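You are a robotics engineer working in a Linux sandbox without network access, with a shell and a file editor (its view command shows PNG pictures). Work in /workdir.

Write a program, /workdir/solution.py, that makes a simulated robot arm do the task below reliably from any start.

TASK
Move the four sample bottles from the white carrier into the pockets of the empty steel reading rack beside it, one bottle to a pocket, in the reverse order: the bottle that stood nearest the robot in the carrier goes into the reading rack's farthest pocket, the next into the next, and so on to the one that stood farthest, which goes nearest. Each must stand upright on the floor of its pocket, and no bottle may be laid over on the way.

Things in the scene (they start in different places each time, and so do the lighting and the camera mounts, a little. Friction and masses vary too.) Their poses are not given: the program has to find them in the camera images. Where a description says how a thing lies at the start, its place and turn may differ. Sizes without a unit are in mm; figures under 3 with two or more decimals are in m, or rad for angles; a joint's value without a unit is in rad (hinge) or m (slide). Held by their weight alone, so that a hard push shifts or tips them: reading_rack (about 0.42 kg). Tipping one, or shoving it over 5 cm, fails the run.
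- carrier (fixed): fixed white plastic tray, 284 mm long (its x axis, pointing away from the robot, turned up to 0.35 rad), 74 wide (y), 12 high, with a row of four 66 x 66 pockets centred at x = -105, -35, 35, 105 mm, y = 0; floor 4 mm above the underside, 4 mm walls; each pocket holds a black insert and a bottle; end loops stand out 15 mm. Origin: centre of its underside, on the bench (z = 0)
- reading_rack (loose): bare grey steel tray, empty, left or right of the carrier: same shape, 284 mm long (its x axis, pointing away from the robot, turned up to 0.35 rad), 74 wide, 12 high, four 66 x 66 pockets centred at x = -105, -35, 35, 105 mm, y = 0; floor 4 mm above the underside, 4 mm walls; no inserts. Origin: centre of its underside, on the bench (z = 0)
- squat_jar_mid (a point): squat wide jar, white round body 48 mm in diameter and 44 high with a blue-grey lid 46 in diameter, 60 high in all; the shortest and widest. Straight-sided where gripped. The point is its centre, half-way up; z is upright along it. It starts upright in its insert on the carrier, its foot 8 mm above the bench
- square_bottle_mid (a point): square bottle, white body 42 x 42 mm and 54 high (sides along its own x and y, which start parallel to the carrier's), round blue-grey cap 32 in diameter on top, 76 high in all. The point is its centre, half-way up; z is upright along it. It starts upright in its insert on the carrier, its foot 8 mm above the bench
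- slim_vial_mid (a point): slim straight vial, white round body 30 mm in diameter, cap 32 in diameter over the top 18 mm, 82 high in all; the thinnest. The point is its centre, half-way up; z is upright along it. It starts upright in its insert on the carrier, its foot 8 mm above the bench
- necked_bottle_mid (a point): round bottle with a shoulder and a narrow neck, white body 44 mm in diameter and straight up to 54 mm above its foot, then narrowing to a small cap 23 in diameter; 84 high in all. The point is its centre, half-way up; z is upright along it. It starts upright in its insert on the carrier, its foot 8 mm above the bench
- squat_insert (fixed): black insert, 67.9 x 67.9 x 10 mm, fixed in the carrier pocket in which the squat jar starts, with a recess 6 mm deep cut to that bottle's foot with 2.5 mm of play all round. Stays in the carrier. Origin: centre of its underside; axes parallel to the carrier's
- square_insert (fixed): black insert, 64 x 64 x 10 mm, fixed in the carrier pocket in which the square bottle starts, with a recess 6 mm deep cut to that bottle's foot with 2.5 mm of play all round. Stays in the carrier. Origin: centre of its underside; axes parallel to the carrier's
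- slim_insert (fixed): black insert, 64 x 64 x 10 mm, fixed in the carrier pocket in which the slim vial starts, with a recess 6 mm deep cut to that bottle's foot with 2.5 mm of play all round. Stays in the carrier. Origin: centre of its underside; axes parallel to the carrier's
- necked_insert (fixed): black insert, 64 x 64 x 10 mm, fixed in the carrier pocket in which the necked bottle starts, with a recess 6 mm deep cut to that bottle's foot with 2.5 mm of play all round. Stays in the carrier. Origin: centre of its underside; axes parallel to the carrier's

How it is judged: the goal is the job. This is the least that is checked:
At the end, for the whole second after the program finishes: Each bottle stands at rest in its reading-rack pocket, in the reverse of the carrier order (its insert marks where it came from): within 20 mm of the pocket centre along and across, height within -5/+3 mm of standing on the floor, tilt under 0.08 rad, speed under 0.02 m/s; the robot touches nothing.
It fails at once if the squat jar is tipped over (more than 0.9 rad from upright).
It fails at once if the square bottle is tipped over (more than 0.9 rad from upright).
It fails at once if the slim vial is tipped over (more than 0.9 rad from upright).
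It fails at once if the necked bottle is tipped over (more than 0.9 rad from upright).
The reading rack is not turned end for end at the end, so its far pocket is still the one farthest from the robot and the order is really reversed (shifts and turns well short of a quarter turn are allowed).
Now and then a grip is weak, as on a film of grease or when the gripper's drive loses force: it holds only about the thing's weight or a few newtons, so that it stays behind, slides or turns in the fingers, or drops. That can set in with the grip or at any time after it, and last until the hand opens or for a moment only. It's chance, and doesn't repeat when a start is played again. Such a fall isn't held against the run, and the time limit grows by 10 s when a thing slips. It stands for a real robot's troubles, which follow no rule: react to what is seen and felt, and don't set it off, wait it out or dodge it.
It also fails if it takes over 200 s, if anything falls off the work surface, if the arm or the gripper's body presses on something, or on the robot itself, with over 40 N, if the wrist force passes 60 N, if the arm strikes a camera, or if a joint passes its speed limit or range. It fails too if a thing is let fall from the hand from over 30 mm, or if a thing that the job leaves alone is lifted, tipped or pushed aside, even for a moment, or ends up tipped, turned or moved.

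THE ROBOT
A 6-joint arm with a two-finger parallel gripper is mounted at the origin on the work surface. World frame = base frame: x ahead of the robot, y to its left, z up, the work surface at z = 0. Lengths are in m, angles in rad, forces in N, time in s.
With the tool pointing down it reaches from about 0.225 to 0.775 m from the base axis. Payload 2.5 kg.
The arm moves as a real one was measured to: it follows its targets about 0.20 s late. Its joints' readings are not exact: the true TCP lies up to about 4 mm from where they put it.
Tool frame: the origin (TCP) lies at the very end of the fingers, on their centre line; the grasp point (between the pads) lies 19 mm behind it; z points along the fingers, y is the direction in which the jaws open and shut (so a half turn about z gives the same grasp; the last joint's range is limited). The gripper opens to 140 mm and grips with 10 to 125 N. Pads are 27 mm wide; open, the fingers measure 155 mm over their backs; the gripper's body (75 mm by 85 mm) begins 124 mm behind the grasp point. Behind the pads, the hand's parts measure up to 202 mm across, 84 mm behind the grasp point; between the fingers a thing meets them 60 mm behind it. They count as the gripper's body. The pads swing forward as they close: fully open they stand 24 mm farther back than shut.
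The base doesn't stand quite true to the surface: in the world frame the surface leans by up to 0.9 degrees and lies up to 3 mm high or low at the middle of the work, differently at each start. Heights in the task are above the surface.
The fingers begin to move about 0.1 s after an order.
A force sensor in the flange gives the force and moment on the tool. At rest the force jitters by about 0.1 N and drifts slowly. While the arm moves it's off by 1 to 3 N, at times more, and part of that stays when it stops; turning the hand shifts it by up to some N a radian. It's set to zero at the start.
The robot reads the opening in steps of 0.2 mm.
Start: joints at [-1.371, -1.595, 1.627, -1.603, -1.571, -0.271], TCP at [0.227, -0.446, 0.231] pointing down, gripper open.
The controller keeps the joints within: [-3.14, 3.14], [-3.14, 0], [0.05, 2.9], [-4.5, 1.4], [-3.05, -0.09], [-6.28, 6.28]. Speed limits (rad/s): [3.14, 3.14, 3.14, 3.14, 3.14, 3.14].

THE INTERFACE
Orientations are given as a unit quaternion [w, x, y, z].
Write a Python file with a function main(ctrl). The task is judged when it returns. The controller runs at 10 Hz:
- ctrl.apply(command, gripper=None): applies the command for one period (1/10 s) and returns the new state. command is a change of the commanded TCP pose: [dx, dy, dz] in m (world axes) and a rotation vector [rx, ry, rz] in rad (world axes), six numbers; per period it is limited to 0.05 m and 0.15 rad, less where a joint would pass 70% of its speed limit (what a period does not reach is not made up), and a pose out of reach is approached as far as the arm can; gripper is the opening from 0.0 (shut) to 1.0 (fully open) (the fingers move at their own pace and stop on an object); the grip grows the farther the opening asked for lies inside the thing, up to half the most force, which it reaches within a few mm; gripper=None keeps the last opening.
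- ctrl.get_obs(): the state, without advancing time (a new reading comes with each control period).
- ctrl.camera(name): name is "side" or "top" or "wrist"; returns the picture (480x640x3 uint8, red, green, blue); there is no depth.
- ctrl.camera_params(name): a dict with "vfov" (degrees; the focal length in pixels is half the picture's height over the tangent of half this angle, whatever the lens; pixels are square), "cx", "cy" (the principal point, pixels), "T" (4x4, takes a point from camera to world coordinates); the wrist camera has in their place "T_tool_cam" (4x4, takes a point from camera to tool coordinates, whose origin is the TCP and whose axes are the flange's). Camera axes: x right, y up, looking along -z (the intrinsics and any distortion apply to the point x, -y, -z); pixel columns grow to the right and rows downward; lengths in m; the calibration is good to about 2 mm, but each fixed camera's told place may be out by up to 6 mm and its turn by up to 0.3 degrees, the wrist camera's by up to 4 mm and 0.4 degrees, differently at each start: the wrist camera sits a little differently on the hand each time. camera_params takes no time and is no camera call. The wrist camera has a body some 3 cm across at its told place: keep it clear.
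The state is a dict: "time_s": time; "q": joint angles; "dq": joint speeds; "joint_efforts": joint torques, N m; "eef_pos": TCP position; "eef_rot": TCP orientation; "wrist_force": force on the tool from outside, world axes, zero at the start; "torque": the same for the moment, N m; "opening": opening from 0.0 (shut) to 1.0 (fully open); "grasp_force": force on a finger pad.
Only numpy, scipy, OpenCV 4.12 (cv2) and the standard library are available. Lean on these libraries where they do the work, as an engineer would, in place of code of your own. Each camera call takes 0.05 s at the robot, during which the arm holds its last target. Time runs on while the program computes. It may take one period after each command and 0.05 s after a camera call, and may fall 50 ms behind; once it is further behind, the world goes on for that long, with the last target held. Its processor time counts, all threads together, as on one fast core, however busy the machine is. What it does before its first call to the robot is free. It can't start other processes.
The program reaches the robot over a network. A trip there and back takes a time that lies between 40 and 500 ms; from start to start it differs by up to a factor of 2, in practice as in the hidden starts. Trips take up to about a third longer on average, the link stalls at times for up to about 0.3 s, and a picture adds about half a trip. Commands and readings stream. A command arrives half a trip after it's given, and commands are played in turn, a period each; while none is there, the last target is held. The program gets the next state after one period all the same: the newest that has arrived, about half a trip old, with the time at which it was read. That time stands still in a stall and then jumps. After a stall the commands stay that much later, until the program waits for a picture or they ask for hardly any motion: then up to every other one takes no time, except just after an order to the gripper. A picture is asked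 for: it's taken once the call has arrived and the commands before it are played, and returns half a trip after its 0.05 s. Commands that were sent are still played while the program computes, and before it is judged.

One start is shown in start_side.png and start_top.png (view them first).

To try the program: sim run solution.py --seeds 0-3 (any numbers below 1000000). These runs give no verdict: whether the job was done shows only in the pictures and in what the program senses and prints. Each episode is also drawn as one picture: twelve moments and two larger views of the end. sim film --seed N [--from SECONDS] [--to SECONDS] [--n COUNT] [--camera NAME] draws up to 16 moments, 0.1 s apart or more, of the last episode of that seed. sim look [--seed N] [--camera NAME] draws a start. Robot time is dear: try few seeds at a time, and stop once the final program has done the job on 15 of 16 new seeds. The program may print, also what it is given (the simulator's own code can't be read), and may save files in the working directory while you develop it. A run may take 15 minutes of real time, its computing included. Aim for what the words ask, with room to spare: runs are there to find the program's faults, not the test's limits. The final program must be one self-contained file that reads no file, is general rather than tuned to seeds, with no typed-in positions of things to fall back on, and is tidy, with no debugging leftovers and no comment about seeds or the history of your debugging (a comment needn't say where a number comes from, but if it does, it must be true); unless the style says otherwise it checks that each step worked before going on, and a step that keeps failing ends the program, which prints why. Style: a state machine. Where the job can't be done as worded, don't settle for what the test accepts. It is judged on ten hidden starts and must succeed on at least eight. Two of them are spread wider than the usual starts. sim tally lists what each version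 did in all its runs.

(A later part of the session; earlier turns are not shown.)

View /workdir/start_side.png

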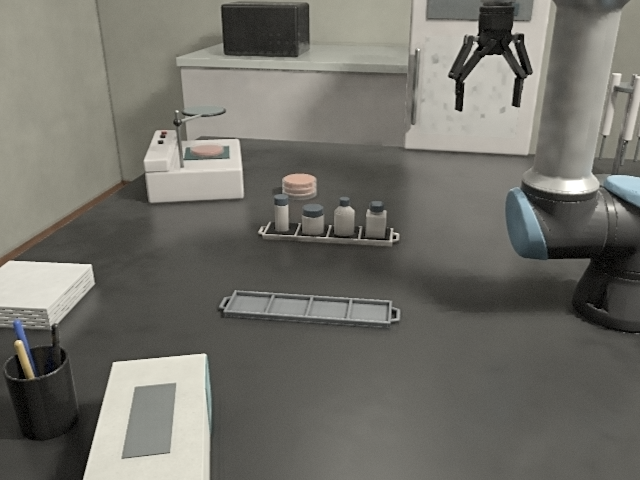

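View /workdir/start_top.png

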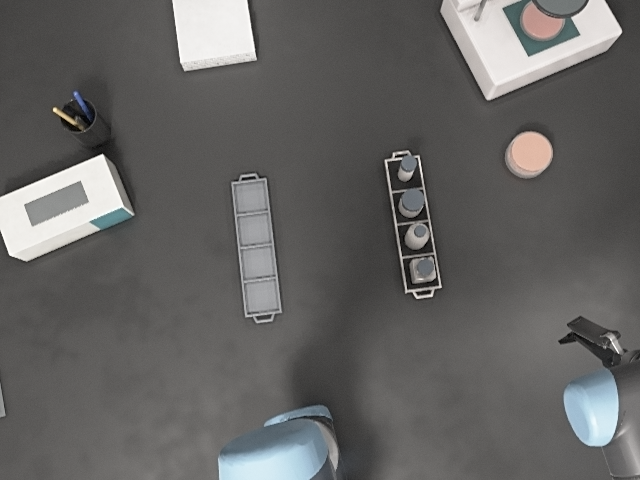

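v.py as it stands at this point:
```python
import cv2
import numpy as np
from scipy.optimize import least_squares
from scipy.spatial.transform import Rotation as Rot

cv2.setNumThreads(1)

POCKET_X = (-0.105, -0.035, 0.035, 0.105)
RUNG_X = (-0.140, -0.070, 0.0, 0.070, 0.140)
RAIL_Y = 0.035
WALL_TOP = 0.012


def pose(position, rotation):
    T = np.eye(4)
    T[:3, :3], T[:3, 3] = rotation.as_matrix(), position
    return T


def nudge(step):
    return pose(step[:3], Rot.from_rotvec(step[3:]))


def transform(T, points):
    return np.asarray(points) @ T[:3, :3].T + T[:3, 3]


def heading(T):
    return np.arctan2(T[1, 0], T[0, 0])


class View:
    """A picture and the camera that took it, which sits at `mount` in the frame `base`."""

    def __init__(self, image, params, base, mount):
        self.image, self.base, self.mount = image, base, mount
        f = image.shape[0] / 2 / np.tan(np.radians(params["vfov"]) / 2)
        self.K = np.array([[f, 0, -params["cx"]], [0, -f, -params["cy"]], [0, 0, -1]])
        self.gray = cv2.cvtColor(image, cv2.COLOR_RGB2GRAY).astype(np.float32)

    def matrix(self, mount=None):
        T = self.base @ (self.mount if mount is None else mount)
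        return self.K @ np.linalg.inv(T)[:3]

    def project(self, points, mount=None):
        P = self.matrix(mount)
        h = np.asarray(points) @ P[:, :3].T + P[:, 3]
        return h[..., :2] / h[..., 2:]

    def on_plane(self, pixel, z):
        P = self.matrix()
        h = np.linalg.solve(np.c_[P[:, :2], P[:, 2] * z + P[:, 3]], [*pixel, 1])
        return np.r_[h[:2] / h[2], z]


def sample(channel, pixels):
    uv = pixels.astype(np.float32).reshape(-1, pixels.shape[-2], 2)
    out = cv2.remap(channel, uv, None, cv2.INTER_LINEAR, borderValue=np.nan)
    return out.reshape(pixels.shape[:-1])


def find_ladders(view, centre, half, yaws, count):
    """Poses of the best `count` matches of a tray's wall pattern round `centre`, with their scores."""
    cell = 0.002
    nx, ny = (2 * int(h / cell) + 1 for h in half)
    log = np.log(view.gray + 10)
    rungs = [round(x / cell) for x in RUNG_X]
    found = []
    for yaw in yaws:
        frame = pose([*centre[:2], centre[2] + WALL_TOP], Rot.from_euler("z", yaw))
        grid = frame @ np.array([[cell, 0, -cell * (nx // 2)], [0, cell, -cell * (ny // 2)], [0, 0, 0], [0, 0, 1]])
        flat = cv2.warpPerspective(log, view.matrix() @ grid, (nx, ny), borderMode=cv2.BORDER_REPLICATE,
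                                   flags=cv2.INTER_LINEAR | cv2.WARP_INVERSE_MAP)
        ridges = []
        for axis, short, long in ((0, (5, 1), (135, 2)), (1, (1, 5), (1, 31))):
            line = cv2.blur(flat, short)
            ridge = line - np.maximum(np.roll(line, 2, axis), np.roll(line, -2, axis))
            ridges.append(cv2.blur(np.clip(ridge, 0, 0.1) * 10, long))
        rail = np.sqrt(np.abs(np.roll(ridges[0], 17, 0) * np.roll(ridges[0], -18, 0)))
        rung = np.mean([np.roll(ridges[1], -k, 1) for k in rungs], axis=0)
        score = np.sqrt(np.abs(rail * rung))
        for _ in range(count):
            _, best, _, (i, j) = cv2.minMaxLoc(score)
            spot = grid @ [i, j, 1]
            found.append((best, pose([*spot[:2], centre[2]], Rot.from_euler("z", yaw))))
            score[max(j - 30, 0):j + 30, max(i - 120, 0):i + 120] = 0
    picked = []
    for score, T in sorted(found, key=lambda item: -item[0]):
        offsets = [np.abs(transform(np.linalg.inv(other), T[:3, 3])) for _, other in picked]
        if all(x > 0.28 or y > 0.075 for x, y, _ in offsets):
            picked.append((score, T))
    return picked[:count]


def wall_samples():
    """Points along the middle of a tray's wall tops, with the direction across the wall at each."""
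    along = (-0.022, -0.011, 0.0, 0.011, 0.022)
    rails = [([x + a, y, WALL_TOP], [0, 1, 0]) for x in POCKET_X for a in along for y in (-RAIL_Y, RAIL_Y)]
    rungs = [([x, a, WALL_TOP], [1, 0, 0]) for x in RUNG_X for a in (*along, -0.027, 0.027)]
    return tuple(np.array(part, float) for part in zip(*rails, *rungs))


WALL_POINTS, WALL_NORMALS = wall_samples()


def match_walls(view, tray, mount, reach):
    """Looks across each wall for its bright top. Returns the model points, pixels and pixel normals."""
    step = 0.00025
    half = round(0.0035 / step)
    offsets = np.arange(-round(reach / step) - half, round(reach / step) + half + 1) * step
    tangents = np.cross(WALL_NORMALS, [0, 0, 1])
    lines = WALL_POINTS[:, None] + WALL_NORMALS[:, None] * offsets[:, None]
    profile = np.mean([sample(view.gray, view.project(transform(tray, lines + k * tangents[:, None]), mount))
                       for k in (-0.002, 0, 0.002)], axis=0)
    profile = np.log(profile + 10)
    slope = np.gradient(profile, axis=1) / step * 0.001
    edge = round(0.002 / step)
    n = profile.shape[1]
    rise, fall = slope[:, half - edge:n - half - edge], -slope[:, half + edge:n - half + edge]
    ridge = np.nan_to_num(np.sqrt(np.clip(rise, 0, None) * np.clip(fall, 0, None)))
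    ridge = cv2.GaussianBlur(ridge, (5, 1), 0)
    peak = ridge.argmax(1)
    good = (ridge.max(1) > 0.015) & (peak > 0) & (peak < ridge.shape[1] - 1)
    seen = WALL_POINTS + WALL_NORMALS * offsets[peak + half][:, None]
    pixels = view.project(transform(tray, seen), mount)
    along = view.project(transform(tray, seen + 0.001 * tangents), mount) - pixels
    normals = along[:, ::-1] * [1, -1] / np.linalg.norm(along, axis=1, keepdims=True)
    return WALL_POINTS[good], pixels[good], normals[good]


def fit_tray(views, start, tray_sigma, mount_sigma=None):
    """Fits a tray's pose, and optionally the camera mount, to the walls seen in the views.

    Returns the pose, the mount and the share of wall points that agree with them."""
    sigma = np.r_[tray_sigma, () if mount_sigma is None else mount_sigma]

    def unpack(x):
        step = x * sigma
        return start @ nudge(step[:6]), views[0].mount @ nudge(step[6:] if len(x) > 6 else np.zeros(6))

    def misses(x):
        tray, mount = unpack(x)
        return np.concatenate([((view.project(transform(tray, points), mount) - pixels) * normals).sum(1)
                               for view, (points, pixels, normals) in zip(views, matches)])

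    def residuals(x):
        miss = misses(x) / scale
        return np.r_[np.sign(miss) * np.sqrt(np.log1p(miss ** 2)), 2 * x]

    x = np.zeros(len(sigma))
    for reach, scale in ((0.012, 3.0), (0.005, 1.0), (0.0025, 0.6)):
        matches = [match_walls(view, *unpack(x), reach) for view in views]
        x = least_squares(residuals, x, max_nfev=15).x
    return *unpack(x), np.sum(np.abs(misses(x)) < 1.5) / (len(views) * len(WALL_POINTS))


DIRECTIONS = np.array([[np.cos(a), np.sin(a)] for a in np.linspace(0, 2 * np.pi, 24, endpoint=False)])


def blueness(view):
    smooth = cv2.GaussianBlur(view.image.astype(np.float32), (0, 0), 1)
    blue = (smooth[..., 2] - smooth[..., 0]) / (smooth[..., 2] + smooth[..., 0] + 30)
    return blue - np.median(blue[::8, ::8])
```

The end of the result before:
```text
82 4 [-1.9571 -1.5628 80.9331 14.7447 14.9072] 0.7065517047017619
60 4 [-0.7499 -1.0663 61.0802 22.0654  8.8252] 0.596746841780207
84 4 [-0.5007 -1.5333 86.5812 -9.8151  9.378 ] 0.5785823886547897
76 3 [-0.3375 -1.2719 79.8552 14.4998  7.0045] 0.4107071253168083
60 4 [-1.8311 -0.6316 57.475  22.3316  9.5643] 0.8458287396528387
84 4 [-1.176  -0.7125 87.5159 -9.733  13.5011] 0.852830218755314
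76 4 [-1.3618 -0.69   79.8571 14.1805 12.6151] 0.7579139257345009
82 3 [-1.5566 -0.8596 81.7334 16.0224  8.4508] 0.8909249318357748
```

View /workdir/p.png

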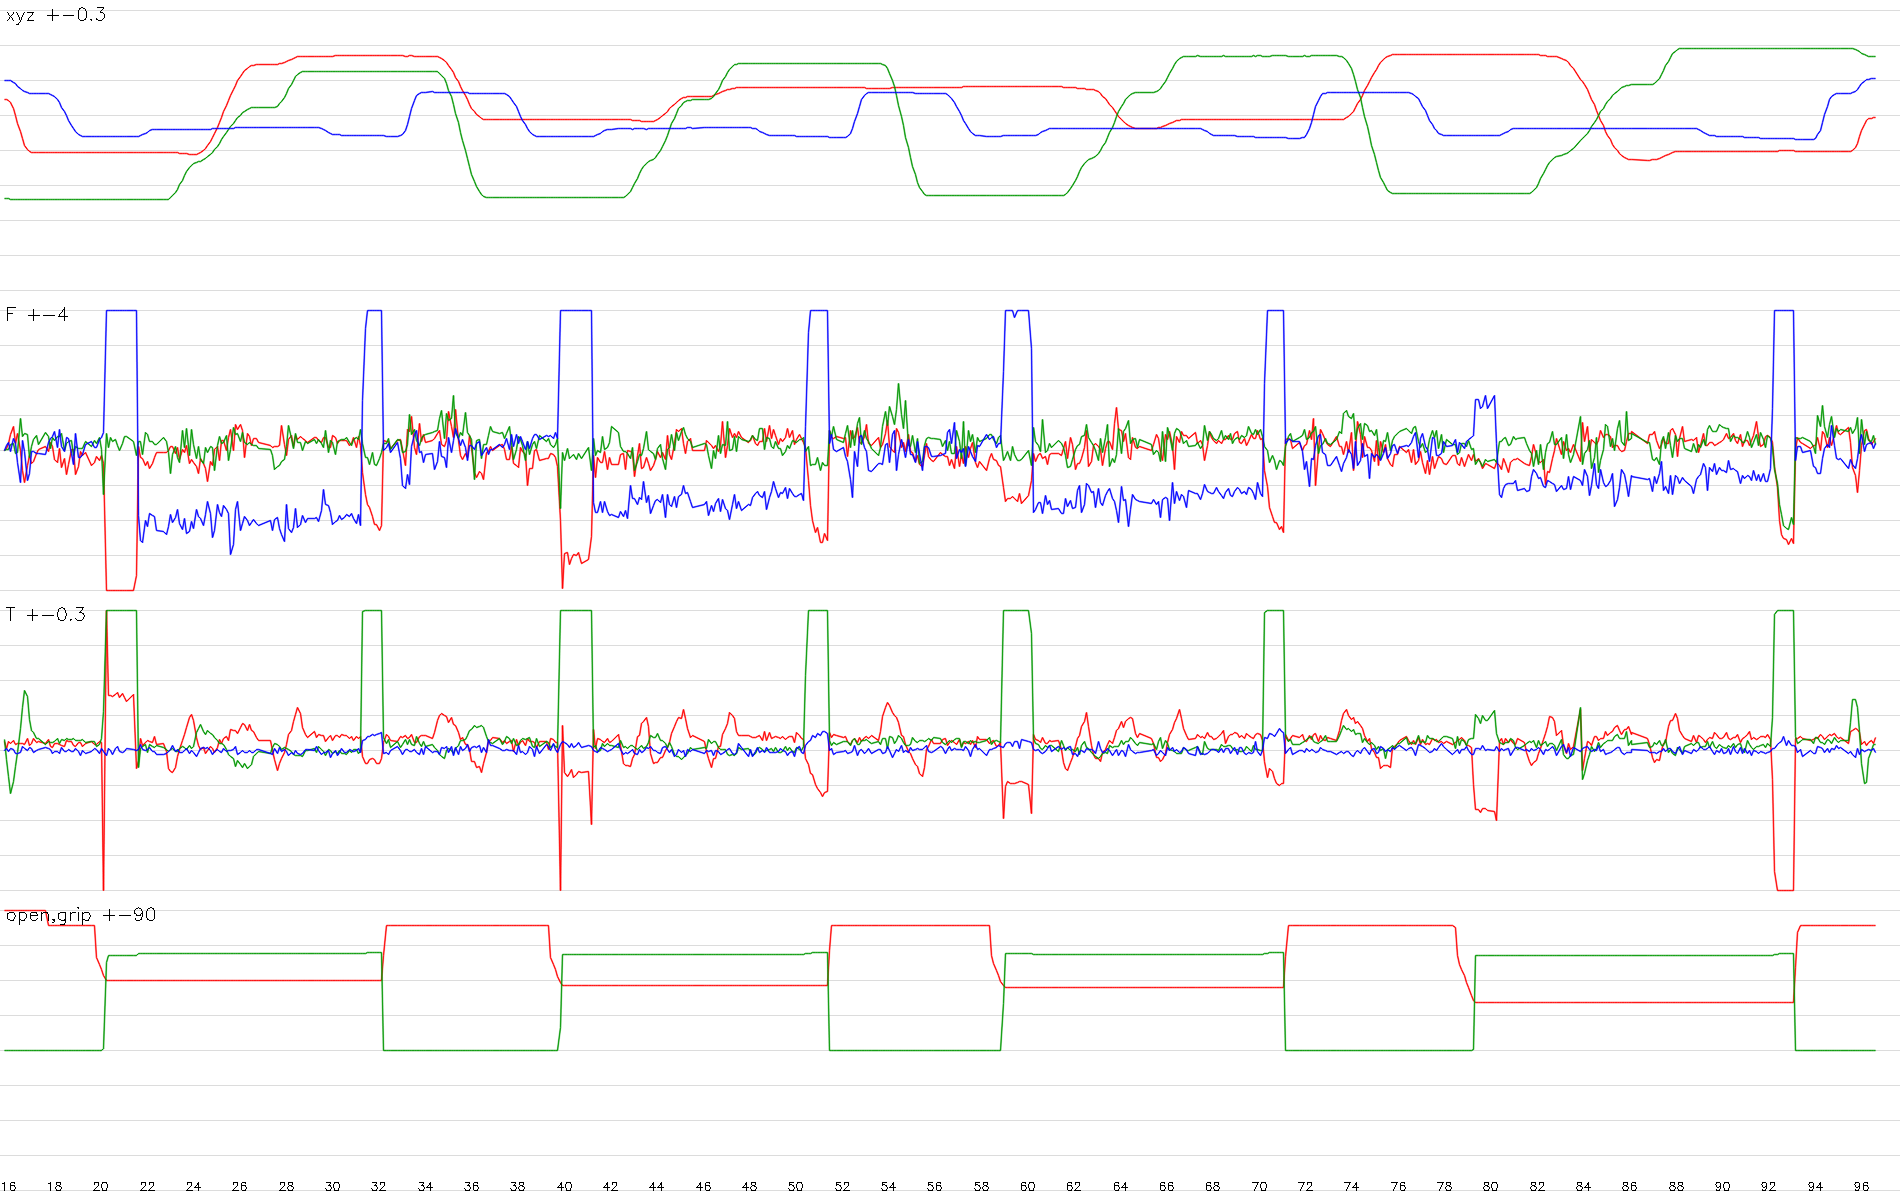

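```bash
cd /workdir; cat > solution.py <<'E'
"""Moves four sample bottles from the carrier into the reading rack, in reverse order.

The top camera finds the two trays by the ladder pattern of their walls. The wrist camera is
calibrated on the rack, then measures the trays and, by their blue caps, the bottles. Each bottle
is carried low and along the line of the jaws, so that one that slips lands on its foot between
the pads. A slip is felt at the wrist or seen in the hand; the bottle is then stood on the nearest
flat spot and picked up afresh. `Job` is the state machine: each state returns the next.

Lengths are in metres and angles in radians.
"""
from collections import Counter, deque
from dataclasses import dataclass
from functools import cached_property
from typing import NamedTuple

import cv2
import numpy as np
from scipy.optimize import least_squares, linear_sum_assignment
from scipy.spatial.transform import Rotation as Rot

cv2.setNumThreads(1)

# Trays, in their own frames.
POCKET_X = (-0.105, -0.035, 0.035, 0.105)
POCKET_HALF = 0.033
RUNG_X = (-0.140, -0.070, 0.0, 0.070, 0.140)
RAIL_Y = 0.035
TRAY_HALF = (0.157, 0.037)
WALL_TOP = 0.012
RACK_FLOOR = 0.004
RECESS_FLOOR = 0.008
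INSERT_TOP = 0.014

# Handling.
MAX_OPENING = 0.140
JAW_MARGIN = 0.026      # opening beyond a bottle's width, going down and coming up
GRIP_HEIGHT = 0.020     # fingertips above the bottle's foot
CARRY_HEIGHT = 0.021    # bottle's foot above the bench
HOVER_HEIGHT = 0.125    # fingertips above the bench, clear of every bottle
LANE = 0.072            # a carried bottle this far from a tray's centre line is clear of the tray
CENTRED = 0.007         # a placed bottle must be this near its pocket's centre
BUMP_FORCE = 12.0
MAX_TRIES = 4
TIME_LIMIT = 200.0

# Vision.
CAP_BLUENESS = 0.050
CAP_SHRINK = 0.0012     # a cap's blue patch looks this much smaller than the cap
CAP_MISFIT = 2.0        # pixels


class Kind(NamedTuple):
    name: str
    width: float
    height: float
    cap_radius: float
    cap_height: float
    square: bool = False

    @property
    def radius(self):
        return self.width / 2 * (np.sqrt(2) if self.square else 1)


KINDS = (Kind("squat jar", 0.048, 0.060, 0.023, 0.012),
         Kind("square bottle", 0.042, 0.076, 0.016, 0.014, square=True),
         Kind("slim vial", 0.030, 0.082, 0.016, 0.018),
         Kind("necked bottle", 0.044, 0.084, 0.0115, 0.014))
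SQUARE_SHOULDER = np.array([[x, y, 0.054] for x in (-0.016, 0.016) for y in (-0.016, 0.016)])


@dataclass(eq=False)
class Bottle:
    kind: Kind
    goal_x: float           # its pocket along the rack
    foot: np.ndarray        # where it was last known to stand
    yaw: float              # a heading of the hand that meets it squarely
    placed: bool = False


class Abort(Exception):
    """The job cannot go on."""


class Alarm(Exception):
    """Something unexpected was felt during a move."""


# ---------------------------------------------------------------- geometry

def pose(position, rotation):
    T = np.eye(4)
    T[:3, :3], T[:3, 3] = rotation.as_matrix(), position
    return T


def nudge(step):
    return pose(step[:3], Rot.from_rotvec(step[3:]))


def transform(T, points):
    return np.asarray(points) @ T[:3, :3].T + T[:3, 3]


def local(T, points):
    return (np.asarray(points) - T[:3, 3]) @ T[:3, :3]


def heading(T):
    return np.arctan2(T[1, 0], T[0, 0])


def up(height):
    return np.array([0.0, 0.0, height])


def down(yaw):
    """The tool pointing down, with its jaws across the heading `yaw`."""
    return Rot.from_euler("z", yaw) * Rot.from_euler("x", np.pi)


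def half_turn_near(yaw, reference):
    return reference + (yaw - reference + np.pi / 2) % np.pi - np.pi / 2


def gap(a, b):
    return np.linalg.norm(np.subtract(a, b)[..., :2], axis=-1)


# ---------------------------------------------------------------- vision

DIRECTIONS = np.array([[np.cos(a), np.sin(a)] for a in np.linspace(0, 2 * np.pi, 24, endpoint=False)])


class View:
    """A picture and the camera that took it, which sits at `mount` in the frame `base`."""

    def __init__(self, image, params, base, mount):
        self.image, self.base, self.mount = image, base, mount
        f = image.shape[0] / 2 / np.tan(np.radians(params["vfov"]) / 2)
        self.K = np.array([[f, 0, -params["cx"]], [0, -f, -params["cy"]], [0, 0, -1]])
        self.gray = cv2.cvtColor(image, cv2.COLOR_RGB2GRAY).astype(np.float32)

    def matrix(self, mount=None):
        return self.K @ np.linalg.inv(self.base @ (self.mount if mount is None else mount))[:3]

    def project(self, points, mount=None):
        P = self.matrix(mount)
        h = np.asarray(points) @ P[:, :3].T + P[:, 3]
        return h[..., :2] / h[..., 2:]

    def on_plane(self, pixel, z):
        P = self.matrix()
        h = np.linalg.solve(np.c_[P[:, :2], P[:, 2] * z + P[:, 3]], [*pixel, 1])
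        return np.r_[h[:2] / h[2], z]

    def brightness(self, points, mount=None):
        pixels = self.project(points, mount).astype(np.float32)
        rows = pixels.reshape(-1, pixels.shape[-2], 2)
        return cv2.remap(self.gray, rows, None, cv2.INTER_LINEAR, borderValue=np.nan).reshape(pixels.shape[:-1])

    @cached_property
    def caps(self):
        """The patches of cap colour, each as its centre pixel and its extent along DIRECTIONS."""
        red, _, blue = cv2.split(cv2.GaussianBlur(self.image.astype(np.float32), (0, 0), 1))
        tint = (blue - red) / (blue + red + 30)
        mask = (tint - np.median(tint[::8, ::8]) > CAP_BLUENESS).astype(np.uint8)
        mask = cv2.morphologyEx(mask, cv2.MORPH_OPEN, cv2.getStructuringElement(cv2.MORPH_ELLIPSE, (9, 9)))
        outlines, _ = cv2.findContours(mask, cv2.RETR_EXTERNAL, cv2.CHAIN_APPROX_NONE)
        return [(o[:, 0].mean(0), (o[:, 0] @ DIRECTIONS.T).max(0) + 0.5) for o in outlines]


def find_ladders(view, centre, half, yaws, count):
    """The best `count` matches of a tray's wall pattern within `half` of `centre`, as (score, pose)."""
    cell = 0.002
    nx, ny = (2 * int(h / cell) + 1 for h in half)
    cells = np.array([[cell, 0, -cell * (nx // 2)], [0, cell, -cell * (ny // 2)], [0, 0, WALL_TOP], [0, 0, 1]])
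    log = np.log(view.gray + 10)
    found = []
    for yaw in yaws:
        turn = Rot.from_euler("z", yaw)
        grid = pose(centre, turn) @ cells
        flat = cv2.warpPerspective(log, view.matrix() @ grid, (nx, ny), borderMode=cv2.BORDER_REPLICATE,
                                   flags=cv2.INTER_LINEAR | cv2.WARP_INVERSE_MAP)
        ridges = []
        for axis, smoothing, wall in ((0, (5, 1), (135, 2)), (1, (1, 5), (1, 31))):
            line = cv2.blur(flat, smoothing)
            ridge = line - np.maximum(np.roll(line, 2, axis), np.roll(line, -2, axis))
            ridges.append(cv2.blur(np.clip(10 * ridge, 0, 1), wall))
        k = int(RAIL_Y / cell)
        rails = np.sqrt(np.abs(np.roll(ridges[0], k, 0) * np.roll(ridges[0], -k - 1, 0)))
        rungs = np.mean([np.roll(ridges[1], -round(x / cell), 1) for x in RUNG_X], axis=0)
        score = np.sqrt(np.abs(rails * rungs))
        for _ in range(count):
            _, best, _, (i, j) = cv2.minMaxLoc(score)
            found.append((best, pose((grid @ [i, j, 1])[:3] - up(WALL_TOP), turn)))
            score[max(j - 30, 0):j + 30, max(i - 120, 0):i + 120] = 0
    picked = []
    for best, T in sorted(found, key=lambda match: -match[0]):
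        if all(np.any(np.abs(local(other, T[:3, 3])[:2]) > 2 * np.array(TRAY_HALF)) for _, other in picked):
            picked.append((best, T))
            if len(picked) == count:
                break
    return picked


def wall_samples():
    """Points along the middle of a tray's wall tops, and the direction across the wall at each."""
    along = (-0.022, -0.011, 0.0, 0.011, 0.022)
    rails = [([x + a, y, WALL_TOP], [0, 1, 0]) for x in POCKET_X for a in along for y in (-RAIL_Y, RAIL_Y)]
    rungs = [([x, a, WALL_TOP], [1, 0, 0]) for x in RUNG_X for a in (-0.027, *along, 0.027)]
    return [np.array(part, float) for part in zip(*rails, *rungs)]


WALL_POINTS, WALL_NORMALS = wall_samples()


def wall_contrast(view, tray):
    """Brightness of the walls over that of the pocket corners: high for the carrier's black inserts."""
    corners = [[x + a, b, WALL_TOP] for x in POCKET_X for a in (-0.025, 0.025) for b in (-0.025, 0.025)]
    walls, floors = (np.nanmedian(view.brightness(transform(tray, p))) for p in (WALL_POINTS, corners))
    return walls / (floors + 1)


def match_walls(view, tray, mount, reach):
    """Looks up to `reach` across each wall for its bright top. Returns model points, pixels, pixel normals."""
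    step = 0.00025
    edge = round(0.002 / step)
    offsets = np.arange(-round(reach / step) - edge, round(reach / step) + edge + 1) * step
    tangents = np.cross(WALL_NORMALS, [0, 0, 1])
    lines = WALL_POINTS[:, None] + WALL_NORMALS[:, None] * offsets[:, None]
    profile = np.mean([view.brightness(transform(tray, lines + k * tangents[:, None]), mount)
                       for k in (-0.002, 0, 0.002)], axis=0)
    slope = np.gradient(np.log(profile + 10), step * 1000, axis=1)
    rise, fall = np.clip(slope[:, :-2 * edge], 0, None), np.clip(-slope[:, 2 * edge:], 0, None)
    ridge = cv2.GaussianBlur(np.nan_to_num(np.sqrt(rise * fall)), (5, 1), 0)
    peak = ridge.argmax(1)
    good = (ridge.max(1) > 0.015) & (peak > 0) & (peak < ridge.shape[1] - 1)
    seen = WALL_POINTS + WALL_NORMALS * offsets[peak + edge, None]
    pixels = view.project(transform(tray, seen), mount)
    along = view.project(transform(tray, seen + 0.001 * tangents), mount) - pixels
    normals = along[:, ::-1] * [1, -1] / np.linalg.norm(along, axis=1, keepdims=True)
    return WALL_POINTS[good], pixels[good], normals[good]


def fit_tray(views, start, level=False, calibrate=False):
    """Fits a tray's pose to the walls in wrist views; `level` keeps its height and lean as they are,
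    and `calibrate` fits the camera mount too. Returns pose, mount and the share of wall that agrees."""
    tray_sigma = [0.01, 0.01, 0, 0, 0, 0.03] if level else [0.01, 0.01, 0.006, 0.008, 0.008, 0.03]
    mount_sigma = np.repeat([0.0025, 0.005], 3) * calibrate
    sigma = np.r_[tray_sigma, mount_sigma]
    free = np.diag(sigma)[:, sigma > 0]

    def unpack(x):
        step = free @ x
        return start @ nudge(step[:6]), views[0].mount @ nudge(step[6:])

    def misses(x):
        tray, mount = unpack(x)
        return np.concatenate([((view.project(transform(tray, points), mount) - pixels) * normals).sum(1)
                               for view, (points, pixels, normals) in zip(views, matches)])

    def residuals(x):
        miss = misses(x) / scale
        return np.r_[np.sign(miss) * np.sqrt(np.log1p(miss ** 2)), 2 * x]

    x = np.zeros(free.shape[1])
    for reach, scale in ((0.012, 3.0), (0.005, 1.0), (0.0025, 0.6)):
        matches = [match_walls(view, *unpack(x), reach) for view in views]
        x = least_squares(residuals, x, max_nfev=15).x
    return *unpack(x), np.sum(np.abs(misses(x)) < 1.5) / (len(views) * len(WALL_POINTS))


def find_upright(view, kind, near, within):
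    """Looks for the cap of an upright bottle standing at the height of `near` and `within` of it.

    Returns the foot and the misfit of the cap's outline in pixels, or (None, inf)."""
    ring = DIRECTIONS * (kind.cap_radius - CAP_SHRINK)
    rims = np.vstack([np.c_[ring, np.full(len(ring), z)] for z in (kind.height, kind.height - kind.cap_height)])

    def misses(xy, extent):
        return (view.project(rims + [*xy, near[2]]) @ DIRECTIONS.T).max(0) - extent

    best = (None, np.inf)
    for centre, extent in view.caps:
        guess = view.on_plane(centre, near[2] + kind.height - kind.cap_height / 2)
        if gap(guess, near) < within:
            fit = least_squares(misses, guess[:2], args=(extent,), loss="soft_l1", x_scale=0.001, xtol=1e-5)
            misfit = np.abs(fit.fun).mean()
            if misfit < best[1]:
                best = (np.r_[fit.x, near[2]], misfit)
    return best


def identify(views, carrier):
    """The kind of bottle in each pocket of the carrier, or None if the caps do not tell."""
    misfit, shoulder = np.zeros((4, 4)), np.zeros((4, 4))
    for i, x in enumerate(POCKET_X):
        foot = np.array([x, 0, RECESS_FLOOR])
        for j, kind in enumerate(KINDS):
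            misfit[i, j] = min(20, *(find_upright(v, kind, transform(carrier, foot), 0.015)[1] for v in views))
            if kind.square:
                shoulder[i, j] = np.nanmean([v.brightness(transform(carrier, foot + SQUARE_SHOULDER)) for v in views])
    rows, columns = linear_sum_assignment(misfit - shoulder / 50)
    return [KINDS[j] for j in columns] if misfit[rows, columns].max() < 1.5 * CAP_MISFIT else None


# ---------------------------------------------------------------- robot

class Robot:
    """Smooth straight moves, the gripper and the cameras. Keeps track of the commanded pose."""

    def __init__(self, ctrl):
        self.ctrl = ctrl
        self.obs = ctrl.get_obs()
        self.position, self.rotation = self.measured()
        self.params = {name: ctrl.camera_params(name) for name in ("top", "wrist")}
        self.mount = np.array(self.params["wrist"]["T_tool_cam"])
        self.forces = deque([self.obs["wrist_force"]], maxlen=20)

    @property
    def opening(self):
        return self.obs["opening"] * MAX_OPENING

    @property
    def yaw(self):
        return heading(self.rotation.as_matrix())

    def measured(self):
        return np.array(self.obs["eef_pos"]), Rot.from_quat(self.obs["eef_rot"], scalar_first=True)

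    def force(self, samples=3):
        return np.median(list(self.forces)[-samples:], axis=0)

    def step(self, shift=(0, 0, 0), turn=(0, 0, 0), opening=None):
        self.obs = self.ctrl.apply(np.r_[shift, turn], None if opening is None else opening / MAX_OPENING)
        self.position = self.position + shift
        self.rotation = Rot.from_rotvec(turn) * self.rotation
        self.forces.append(self.obs["wrist_force"])

    def wait(self, done, periods):
        for _ in range(periods):
            if done():
                return True
            self.step()
        return done()

    def move(self, position, rotation=None, speed=0.3, tolerance=0.0005, watch=lambda: None):
        """Moves in a straight line and, unless `tolerance` is None, waits for the arm to arrive.

        Raises Alarm on a bump, after backing off; `watch` is called each period and may raise it too."""
        shift = np.asarray(position) - self.position
        turn = np.zeros(3) if rotation is None else (rotation * self.rotation.inv()).as_rotvec()
        periods = int(5 * np.pi * max(np.linalg.norm(shift) / speed, np.linalg.norm(turn) / 1.35)) + 2
        rest = self.force()

        def guard():
            change = self.obs["wrist_force"] - rest
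            if np.linalg.norm(change) > BUMP_FORCE and change @ shift < 0:
                self.back_off()
                raise Alarm("the hand met something")
            watch()

        def arrived():
            guard()
            position, rotation = self.measured()
            return (np.linalg.norm(position - self.position) < tolerance
                    and (rotation * self.rotation.inv()).magnitude() < 4 * tolerance)

        for share in -np.diff(np.cos(np.linspace(0, np.pi, periods + 1))) / 2:
            self.step(shift * share, turn * share)
            guard()
        if tolerance is not None and not self.wait(arrived, 30):
            self.position, self.rotation = self.measured()
            raise Alarm("the arm did not reach its target")

    def back_off(self):
        """Takes back the part of the commanded motion that the arm has not been seen to make."""
        shift = self.obs["eef_pos"] - self.position
        periods = int(np.linalg.norm(shift) / 0.02) + 1
        for _ in range(periods):
            self.step(shift / periods)

    def lower_to_touch(self, expected, free_force):
        """Sinks until the upward force passes that on the free hand, at most a little below the height
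        `expected`. The command leads the arm by so little that a touch cannot be a hard one.

        Returns the height of the touch, or None."""
        lowest = expected - 0.005
        for _ in range(150):
            z = self.obs["eef_pos"][2]
            if self.obs["wrist_force"][2] > free_force + 1.5:
                self.back_off()
                return z
            if z < lowest + 0.0005:
                break
            lead = 0.003 if z > expected + 0.004 else 0.0016
            self.step(up(np.clip(max(z - lead, lowest) - self.position[2], -0.001, 0)))
        return None

    def open(self, opening):
        self.step(opening=opening)
        return self.wait(lambda: abs(self.opening - opening) < 0.003, 25)

    def close_on(self, width):
        """Closes gently on a thing of this width. True if it is then held firmly."""
        for opening in width + np.arange(0.008, -0.013, -0.004):
            self.step(opening=opening)
        firm = self.wait(lambda: self.obs["grasp_force"] > 45, 15)
        self.step()
        return firm and -0.007 < self.opening - width < 0.004

    def look(self, name="wrist"):
        image = self.ctrl.camera(name)
        self.obs = self.ctrl.get_obs()
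        if name == "wrist":
            return View(image, self.params[name], pose(*self.measured()), self.mount)
        return View(image, self.params[name], np.eye(4), np.array(self.params[name]["T"]))


class Hold:
    """A bottle in the hand: how it looked and felt when gripped, and whether it still does."""

    def __init__(self, robot, kind, free_force):
        self.robot, self.kind, self.free_force = robot, kind, free_force
        self.opening, self.squeeze = robot.opening, robot.obs["grasp_force"]
        self.weight = 0.0
        self.first_seen = self.sight()

    def sight(self):
        """Where the bottle's foot seems to be from the fingertips, in a frame that turns with the hand."""
        view = self.robot.look()
        view.base = pose(np.zeros(3), down(0))
        return find_upright(view, self.kind, up(-GRIP_HEIGHT), 0.025)[0]

    def in_fingers(self):
        return self.robot.opening > self.opening - 0.007

    def firm(self):
        return self.robot.obs["grasp_force"] > 0.6 * self.squeeze and abs(self.robot.opening - self.opening) < 0.0015

    def unmoved(self):
        seen = self.sight()
        print("   hold", None if seen is None else (1000 * (seen - self.first_seen)).round(1), self.robot.obs["time_s"], round(self.robot.opening * 1000, 1), round(self.robot.obs["grasp_force"]), self.robot.force()[2] - self.free_force)  # DEV
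        return self.firm() and seen is not None and gap(seen, self.first_seen) < 0.0022

    def weigh(self):
        """Takes the present wrist readings as those of the bottle hanging freely."""
        self.hanging_force = self.robot.force()[2]
        self.weight = self.weight or max(self.free_force - self.hanging_force, 0.9)
        self.free_force = self.hanging_force + self.weight

    def watch(self):
        force = self.robot.force()[2]
        if not self.firm():
            raise Alarm("the grip changed")
        if force - self.hanging_force > max(0.6 * self.weight, 0.7):
            raise Alarm("the bottle's weight went")
        if np.linalg.norm(self.robot.obs["torque"][:2] - self.rest_torque[:2]) > 0.25:
            raise Alarm("the bottle dragged")
        self.hanging_force += 0.05 * (force - self.hanging_force)


# ---------------------------------------------------------------- the job

class Job:
    def __init__(self, ctrl):
        self.robot = Robot(ctrl)
        self.carrier = self.rack = None
        self.bottles = []
        self.bottle = self.hold = None
        self.route = []
        self.failures = Counter()

    def run(self):
        state = self.find_trays
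        try:
            while state is not None:
                print(f"{self.robot.obs['time_s']:.1f} {state.__name__}")  # DEV
                try:
                    state = state()
                except Alarm as alarm:
                    state = self.retry(str(alarm), self.put_aside if self.hold else self.withdraw)
        except Abort as reason:
            print(f"Stopped: {reason}.")

    def retry(self, problem, state, limit=MAX_TRIES):
        """Notes a failed step and goes on with `state`, unless it has failed too often."""
        if self.bottle:
            problem = f"{self.bottle.kind.name}: {problem}"
        self.failures[problem] += 1
        if self.failures[problem] >= limit:
            raise Abort(f"{problem}, {limit} times over")
        print(f"{self.robot.obs['time_s']:.1f} s: {problem}")
        return state

    # ---- what is where

    def bench(self, point):
        """The spot on the bench under a point, its height taken from the nearer trays."""
        heights, weights = [], []
        for tray in (self.carrier, self.rack):
            x, y, z = local(tray, point)
            heights.append(point[2] - z)
            weights.append(1 / (y ** 2 + 1e-5))
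        return np.r_[point[:2], np.average(heights, weights=weights)]

    def footing(self, point, kind):
        """Where a bottle's foot comes to rest under a point, and whether that spot is flat."""
        for tray, floor, top, play in ((self.carrier, RECESS_FLOOR, INSERT_TOP, 0.005),
                                       (self.rack, RACK_FLOOR, WALL_TOP, POCKET_HALF - kind.width / 2)):
            x, y, _ = local(tray, point)
            if max(np.abs(np.subtract(POCKET_X, x)).min(), abs(y)) < play:
                return transform(tray, [x, y, floor]), True
            if np.all(np.abs([x, y]) < np.add(TRAY_HALF, kind.width / 2)):
                return transform(tray, [x, y, top]), False
        return self.bench(point), True

    def goal(self, bottle):
        return transform(self.rack, [bottle.goal_x, 0, RACK_FLOOR])

    def others(self):
        return [bottle for bottle in self.bottles if bottle is not self.bottle]

    def lane_point(self, tray, x):
        """The spot beside a tray, level with `x` along it, on the side that faces the other tray."""
        other = self.rack if tray is self.carrier else self.carrier
        return transform(tray, [x, LANE * np.sign(local(tray, other[:3, 3])[1]), 0])

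    def carry_point(self, point):
        return self.bench(point) + up(CARRY_HEIGHT + GRIP_HEIGHT)

    def plan_route(self):
        """Waypoints for the bottle: sideways out of any tray, across, and sideways into its pocket."""
        start, goal = self.bottle.foot, self.goal(self.bottle)
        x, y, _ = local(self.rack, start)
        if abs(x - self.bottle.goal_x) < 0.02 and abs(y) < LANE + 0.01:
            return [goal]
        route = []
        for tray in (self.carrier, self.rack):
            x, y, _ = local(tray, start)
            if abs(x) < TRAY_HALF[0] + 0.03 and abs(y) < LANE - 0.01:
                out = self.lane_point(tray, x)
                # A short first step leaves the recess behind before the hand gathers speed.
                route += [start + (out - start) * 0.006 / gap(out, start), out]
        route += [self.lane_point(self.rack, self.bottle.goal_x), goal]
        path = np.vstack([np.linspace(a, b, 30) for a, b in zip([start, *route], route)])
        for other in self.others():
            if gap(path, other.foot).min() < (other.kind.width + self.bottle.kind.width) / 2 + 0.004:
                raise Abort(f"the {other.kind.name} stands in the way of the {self.bottle.kind.name}")
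        return route

    def grasp_yaw(self):
        """The heading nearest the bottle's own at which the open fingers clear the other bottles."""
        bottle = self.bottle
        reach = (bottle.kind.width + JAW_MARGIN) / 2 + np.array([0.005, 0.025])

        def clearance(yaw):
            fingers = bottle.foot + np.outer(np.r_[reach, -reach], [-np.sin(yaw), np.cos(yaw), 0])
            return min(0.02, *(gap(fingers, other.foot).min() - other.kind.radius for other in self.others()))

        turns = (0, 90) if bottle.kind.square else (0, 30, -30, 60, -60, 90)
        return half_turn_near(max(bottle.yaw + np.radians(turns), key=clearance), heading(self.rack))

    # ---- moves shared by the states

    def rise(self):
        height = HOVER_HEIGHT + self.bench(self.robot.position)[2] - self.robot.position[2]
        if height > 0.01:
            self.robot.move(self.robot.position + up(height), speed=0.2, tolerance=0.015)

    def view_tray(self, tray, x, height, turn=0.0):
        self.robot.move(transform(tray, [x, 0, height]), down(heading(tray) + turn))
        return self.robot.look()

    # ---- states

    def find_trays(self):
        view = self.robot.look("top")
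        middle = view.on_plane(np.array(view.gray.shape[::-1]) / 2, 0)
        found = find_ladders(view, middle, (0.42, 0.55), np.arange(-0.66, 0.67, 0.02), 2)
        print("   trays", [(round(s, 2), T[:2, 3].round(3), round(heading(T), 2), wall_contrast(view, T)) for s, T in found])  # DEV
        if len(found) < 2 or found[1][0] < 0.22:
            return self.retry("the top camera does not show both trays", self.find_trays)
        self.rack, self.carrier = sorted((tray for _, tray in found), key=lambda tray: wall_contrast(view, tray))
        return self.survey_rack

    def survey_rack(self):
        """Turning the hand over the rack shows both where the rack is and how the camera sits."""
        views = [self.view_tray(self.rack, 0, height, turn) for height, turn in ((0.18, -1.4), (0.18, 1.4), (0.13, 0))]
        rack, mount, agreement = fit_tray(views, self.rack, calibrate=True)
        print("   rack", agreement, (rack[:3, 3] - self.rack[:3, 3]).round(4), rack[:3, 2].round(4), (mount - self.robot.mount)[:3, 3].round(4))  # DEV
        if agreement < 0.5:
            return self.retry("the rack's walls are not where they were expected", self.survey_rack)
        self.rack, self.robot.mount = rack, mount
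        return self.survey_carrier

    def survey_carrier(self):
        views = [self.view_tray(self.carrier, x, 0.15) for x in (0.01, -0.09)]
        carrier, _, agreement = fit_tray(views, self.carrier)
        kinds = identify(views, carrier) if agreement > 0.4 else None
        print("   carrier", agreement, (carrier[:3, 3] - self.carrier[:3, 3]).round(4), carrier[:3, 2].round(4), kinds and [k.name for k in kinds])  # DEV
        if kinds is None:
            return self.retry("the carrier and its four bottles were not recognised", self.survey_carrier)
        self.carrier = carrier
        self.bottles = [Bottle(kind, -x, transform(carrier, [x, 0, RECESS_FLOOR]), heading(carrier))
                        for kind, x in zip(kinds, POCKET_X)]
        return self.choose

    def choose(self):
        self.bottle = next((bottle for bottle in self.bottles if not bottle.placed), None)
        if self.bottle is None:
            print("All four bottles stand in the reading rack, in reverse order.")
            return None
        return self.aim

    def aim(self):
        robot, bottle = self.robot, self.bottle
        robot.step(opening=bottle.kind.width + JAW_MARGIN)
        robot.move(self.bench(bottle.foot) + up(HOVER_HEIGHT), down(self.grasp_yaw()))
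        view = robot.look()
        foot, misfit = find_upright(view, bottle.kind, bottle.foot, 0.03)
        print("   aim", bottle.kind.name, None if foot is None else (1000 * (foot - bottle.foot)).round(1), round(misfit, 2))  # DEV
        if misfit > CAP_MISFIT:
            return self.retry("not seen standing where it was expected", self.search)
        bottle.foot, _ = find_upright(view, bottle.kind, self.footing(foot, bottle.kind)[0], 0.03)
        self.route = self.plan_route()
        return self.grasp

    def grasp(self):
        robot, bottle = self.robot, self.bottle
        robot.move(np.r_[bottle.foot[:2], robot.position[2] - 0.01], down(self.grasp_yaw()), tolerance=None)
        robot.move(bottle.foot + up(GRIP_HEIGHT), speed=0.13, tolerance=0.001)
        free_force, rest_torque = robot.force()[2], robot.obs["torque"]
        bottle.yaw = robot.yaw
        if not robot.close_on(bottle.kind.width):
            return self.retry("the fingers did not get a firm grip", self.withdraw)
        hold = Hold(robot, bottle.kind, free_force)
        hold.rest_torque = rest_torque
        print("   grip", round(robot.opening * 1000, 1), robot.obs["wrist_force"].round(1), hold.first_seen)  # DEV
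        if hold.first_seen is None:
            return self.retry("its cap is not seen between the fingers", self.withdraw)
        self.hold = hold
        return self.lift

    def lift(self):
        self.robot.move(self.carry_point(self.robot.position), speed=0.05, tolerance=0.001)
        return self.check_hold

    def check_hold(self):
        if not self.hold.unmoved():
            return self.retry("it slipped in the fingers", self.put_aside)
        self.hold.weigh()
        return self.carry if self.route else self.set_down

    def carry(self):
        """Follows the route, with a look at the hand before entering the rack and again over the pocket."""
        robot, watch = self.robot, self.hold.watch
        target, last = self.carry_point(self.route[0]), len(self.route) == 1
        try:
            if len(self.route) == 2 and gap(target, robot.position) > 0.03:
                dx, dy, _ = target - robot.position
                along = half_turn_near(np.arctan2(dy, dx) + np.pi / 2, heading(self.rack))
                robot.move(robot.position, down(along), tolerance=None, watch=watch)
            if last:
                robot.move(robot.position, down(heading(self.rack)), tolerance=None, watch=watch)
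                robot.move(target, speed=0.07, tolerance=0.001, watch=watch)
            elif len(self.route) == 2:
                robot.move(target, speed=0.15, tolerance=None, watch=watch)
                robot.move(target, down(heading(self.rack)), tolerance=0.01, watch=watch)
            else:
                short = gap(target, robot.position) < 0.01
                robot.move(target, speed=0.02 if short else 0.1, tolerance=0.001 if short else None, watch=watch)
        except Alarm as alarm:
            robot.wait(lambda: np.linalg.norm(robot.obs["eef_pos"] - robot.position) < 0.001, 12)
            return self.retry(f"stopped for a look, as {alarm}", self.check_hold, limit=10)
        self.route.pop(0)
        return self.check_hold if len(self.route) < 2 else self.carry

    def set_down(self):
        robot, bottle = self.robot, self.bottle
        expected = self.goal(bottle)[2] + GRIP_HEIGHT
        touch = robot.lower_to_touch(expected, self.hold.free_force)
        print("   touch", touch and round(1000 * (touch - expected), 1))  # DEV
        bottle.placed = touch is not None and abs(touch - expected) < 0.0045
        self.release()
        if not bottle.placed:
            return self.retry("it did not meet the pocket's floor at the right height", self.inspect_rack)
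        return self.inspect_rack

    def put_aside(self):
        """Stands a badly held bottle on the nearest flat spot, so that it can be gripped afresh."""
        robot, bottle = self.robot, self.bottle
        if self.hold.in_fingers():
            spot = robot.position
            if not self.footing(spot, bottle.kind)[1]:
                tray = min(self.carrier, self.rack, key=lambda tray: abs(local(tray, spot)[1]))
                spot = (self.goal(bottle) if gap(spot, self.goal(bottle)) < 0.02
                        else self.lane_point(tray, local(tray, spot)[0]))
                robot.move(robot.position + up(0.003), speed=0.02, tolerance=None)
                robot.move(np.r_[spot[:2], robot.position[2]], speed=0.05, tolerance=0.001)
            robot.lower_to_touch(self.footing(spot, bottle.kind)[0][2] + GRIP_HEIGHT, self.hold.free_force)
        self.release()
        near_rack = abs(local(self.rack, bottle.foot)[1]) < LANE + 0.01
        return self.inspect_rack if near_rack else self.aim

    def release(self):
        robot, bottle = self.robot, self.bottle
        if not robot.open(bottle.kind.width + JAW_MARGIN):
            raise Abort("the gripper does not open")
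        bottle.foot, bottle.yaw = self.footing(robot.position, bottle.kind)[0], robot.yaw
        self.hold = None
        self.rise()

    def withdraw(self):
        """Gets the empty hand clear and starts the present step over."""
        if self.bottle is None:
            return self.survey_rack
        self.robot.open(self.bottle.kind.width + JAW_MARGIN)
        self.rise()
        return self.inspect_rack if self.bottle.placed else self.aim

    def inspect_rack(self):
        """Measures the rack anew, as it is loose, and checks every bottle that has been put into it."""
        self.robot.step(opening=0.1)
        view = self.view_tray(self.rack, -0.02, 0.15)
        rack, _, agreement = fit_tray([view], self.rack, level=True)
        if agreement < 0.6:
            yaws = heading(self.rack) + np.arange(-0.4, 0.41, 0.02)
            (_, rough), = find_ladders(view, self.rack[:3, 3], (0.22, 0.12), yaws, 1)
            rack, _, agreement = max(fit_tray([view], rough, level=True), (rack, None, agreement), key=lambda fit: fit[2])
        print("   inspect", round(agreement, 2), (1000 * (rack - self.rack)[:2, 3]).round(1), end=" ")  # DEV
        if agreement < 0.35:
            return self.retry("the rack's walls are not where they were expected", self.inspect_rack)
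        self.rack = rack
        for bottle in self.bottles:
            if bottle.placed:
                foot, misfit = find_upright(view, bottle.kind, self.goal(bottle), 0.03)
                print(None if foot is None else (1000 * (foot - self.goal(bottle))[:2]).round(1), round(misfit, 1), end=" ")  # DEV
                if misfit > CAP_MISFIT or gap(foot, self.goal(bottle)) > CENTRED:
                    self.bottle, bottle.placed = bottle, False
                    return self.retry("not seen standing in the middle of its pocket", self.aim)
        print()  # DEV
        return self.choose

    def search(self):
        """Looks from higher up for a bottle that is not where it was left."""
        robot, bottle = self.robot, self.bottle
        robot.step(opening=MAX_OPENING)
        for turn in (0.0, 1.4, -1.4):
            robot.move(self.bench(bottle.foot) + up(0.2), down(heading(self.rack) + turn))
            view = robot.look()
            known = view.project([other.foot + up(other.kind.height) for other in self.others()])
            view.caps = [cap for cap in view.caps if gap(known, cap[0]).min() > 20]
            foot, misfit = find_upright(view, bottle.kind, self.bench(bottle.foot), 0.3)
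            if misfit < CAP_MISFIT:
                bottle.foot = self.footing(foot, bottle.kind)[0]
                return self.aim
        raise Abort(f"the {bottle.kind.name} is not seen standing anywhere near; it has fallen over or gone")


def main(ctrl):
    Job(ctrl).run()
E
cat > mk.sh <<'E'
cat solution.py rec.py > dev.py
E
sh mk.sh; sim run dev.py --seeds 4-6
```

```text
seed 4: ran (26.29 s, 0.69 s of it while the program computed)
  peaks (forces smoothed over 0.04 s; joint_speed as a share of its limit): {'wrist_N': 0.9, 'joint_speed': 0.41}
  printed:
    0.0 find_trays
       trays [(0.89, array([0.522, 0.228]), np.float64(-0.3), np.float32(3.501008)), (0.79, array([ 0.507, -0.094]), np.float64(-0.24), np.float32(0.99395835))]
    0.2 survey_rack
       rack 1.0 [0.009  0.0019 0.0017] [ 6.e-04 -2.e-04  1.e+00] [-0.0011 -0.0015  0.0003]
    11.0 survey_carrier
       carrier 0.8466666666666667 [0.0056 0.0041 0.0003] [ 2.5e-03 -4.0e-04  1.0e+00] None
    15.1 s: the carrier and its four bottles were not recognised
    15.1 survey_carrier
       carrier 0.84 [0.0056 0.004  0.0003] [ 2.6e-03 -5.0e-04  1.0e+00] None
    18.4 s: the carrier and its four bottles were not recognised
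    18.4 survey_carrier
       carrier 0.8466666666666667 [0.0056 0.0041 0.0004] [ 2.3e-03 -5.0e-04  1.0e+00] None
    21.6 s: the carrier and its four bottles were not recognised
    21.6 survey_carrier
       carrier 0.84 [0.0056 0.004  0.0004] [ 3.3e-03 -9.0e-04  1.0e+00] None
    Stopped: the carrier and its four bottles were not recognised, 4 times over.
    saved d/run_20569119_451.pkl
seed 5: ran (101.81 s, 0.49 s of it while the program computed)
  peaks (forces smoothed over 0.04 s; joint_speed as a share of its limit): {'wrist_N': 16.11, 'joint_speed': 0.41}
  printed:
    0.0 find_trays
       trays [(0.87, array([0.559, 0.116]), np.float64(-0.32), np.float32(1.0772488)), (0.8, array([ 0.525, -0.232]), np.float64(-0.16), np.float32(3.781583))]
    0.1 survey_rack
       rack 1.0 [0.0021 0.0007 0.0014] [ 1.0e-04 -1.2e-03  1.0e+00] [-0.0029 -0.0026  0.0002]
    11.3 survey_carrier
       carrier 0.8733333333333333 [ 0.0057 -0.0006 -0.003 ] [-2.3e-03  3.0e-04  1.0e+00] ['slim vial', 'necked bottle', 'square bottle', 'squat jar']
    15.7 choose
    15.7 aim
       aim slim vial [-2.  -1.1  0. ] 1.26
    16.8 grasp
       grip 30.6 [-2.6 -1.1  3.7] [ 0.00065862 -0.0002653  -0.02      ]
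    19.5 lift
    20.4 check_hold
       hold [-0.1 -0.3  0. ] 20.6583 30.6 61 -1.134937838438388
    20.7 carry
    21.5 carry
    22.7 carry
    27.7 check_hold
       hold [ 0.3 -0.1  0. ] 27.8667 30.6 61 -0.7426537215976842
    27.9 carry
    30.2 check_hold
       hold [0.3 0.  0. ] 30.3833 30.6 61 -1.4403708739701668
    30.4 set_down
       touch 0.4
    34.5 inspect_rack
       inspect 1.0 [-0.1  0. ] [ 2.5 -1.4] 0.7 
    36.1 choose
    36.1 aim
       aim necked bottle [-1.3 -1.2  0. ] 1.76
    38.9 grasp
       grip 41.6 [-4.8  0.9  9.7] [-0.00080201 -0.00063353 -0.02      ]
    41.6 lift
    42.5 check_hold
       hold [-0.4 -0.1  0. ] 42.7167 41.6 62 -1.573396454539154
    42.7 carry
    43.5 carry
    44.7 carry
    47.6 check_hold
       hold [ 0.1 -0.   0. ] 47.825 41.6 62 -1.3522612567195127
    47.8 carry
    50.1 check_hold
       hold [-0.  -0.1  0. ] 50.3333 41.6 62 -1.374047730445096
    50.3 set_down
       touch 0.7
    54.3 inspect_rack
       inspect 0.99 [ 0.1 -0.1] [ 2.5 -1.5] 0.7 [ 0.9 -1. ] 1.2 
    55.8 choose
    55.8 aim
       aim square bottle [-2.2 -1.1  0. ] 1.17
    58.7 grasp
       grip 40.2 [-4.  -0.1  6.8] [-0.00021174 -0.00060184 -0.02      ]
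    61.4 lift
    62.3 check_hold
       hold [-0.  0.  0.] 62.4833 40.2 62 -2.6704774805051197
    62.5 carry
    63.3 carry
    64.5 carry
    68.9 check_hold
       hold [ 0.6 -0.1  0. ] 69.0917 40.2 62 -2.14160202473567
    69.1 carry
    71.4 check_hold
       hold [ 0.5 -0.1  0. ] 71.6 40.2 62 -3.311696786391771
    71.6 set_down
       touch 0.5
    75.6 inspect_rack
       inspect 0.95 [-0.2  0. ] [ 2.8 -1.6] 0.7 [ 1.1 -1. ] 1.3 [ 0.8 -1.3] 1.4 
    76.7 choose
    76.7 aim
       aim squat jar [-1.2 -0.8  0. ] 0.42
    79.8 grasp
       grip 44.8 [-3.8 -0.7  6.9] [-1.61411583e-04  9.66632157e-05 -2.00000000e-02]
    82.6 lift
    83.5 check_hold
       hold [-0.  0.  0.] 83.6667 44.8 62 -1.6593688113230707
    83.7 carry
    84.5 carry
    85.7 carry
    92.0 check_hold
       hold [ 0.7 -0.1  0. ] 92.2583 44.8 62 -1.5446835601863704
    92.3 carry
    94.6 check_hold
       hold [ 0.6 -0.2  0. ] 94.7667 44.8 62 -1.683083543228206
    94.8 set_down
       touch 0.6
    98.9 inspect_rack
       inspect 0.92 [0. 0.] [ 2.7 -1.4] 0.7 [ 1.1 -1. ] 1.3 [ 0.3 -1.3] 1.2 [ 0.9 -0.9] 0.5 
    100.4 choose
    All four bottles stand in the reading rack, in reverse order.
    saved d/run_20620368_451.pkl
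seed 6: ran (40.14 s, 0.44 s of it while the program computed)
  peaks (forces smoothed over 0.04 s; joint_speed as a share of its limit): {'wrist_N': 24.38, 'joint_speed': 0.41}
  printed:
    0.0 find_trays
       trays [(0.85, array([ 0.583, -0.056]), np.float64(-0.12), np.float32(1.0493902)), (0.81, array([0.564, 0.228]), np.float64(-0.1), np.float32(2.9215858))]
    0.2 survey_rack
       rack 1.0 [0.0042 0.002  0.0054] [ 1.1e-03 -2.0e-04  1.0e+00] [-0.     -0.0027  0.0009]
    10.8 survey_carrier
       carrier 0.8066666666666666 [0.0045 0.0028 0.0058] [ 3.e-03 -7.e-04  1.e+00] ['squat jar', 'square bottle', 'necked bottle', 'slim vial']
    14.7 choose
    14.7 aim
       aim squat jar [ 0.6 -0.3  0. ] 1.09
    16.0 grasp
       grip 44.8 [-9.6 -2.8 10.6] [ 0.00183978 -0.0026445  -0.02      ]
    18.9 lift
    19.4 s: squat jar: the hand met something
    19.4 put_aside
    22.1 aim
       aim squat jar [-0.2  0.1  0. ] 0.96
    22.8 grasp
       grip 44.8 [-9.6 -1.8 10.7] [ 0.00194172 -0.00252734 -0.02      ]
    25.6 lift
    26.2 s: squat jar: the hand met something
    26.2 put_aside
    28.5 aim
       aim squat jar [-0.   0.1  0. ] 1.1
    29.1 grasp
       grip 44.8 [-9.7 -2.4 10.4] [ 0.00207276 -0.00267473 -0.02      ]
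    31.9 lift
    32.4 s: squat jar: the hand met something
    32.4 put_aside
    34.7 aim
       aim squat jar [0.2 0.  0. ] 1.2
    35.4 grasp
       grip 44.8 [-9.3 -2.4  9.6] [ 0.00206547 -0.00268736 -0.02      ]
    38.2 lift
    Stopped: squat jar: the hand met something, 4 times over.
    saved d/run_20579535_451.pkl
seed 4 drawn, picture: /workdir/pics/film_6_4.png
seed 5 drawn, picture: /workdir/pics/film_6_5.png
seed 6 drawn, picture: /workdir/pics/film_6_6.png
3 run
```

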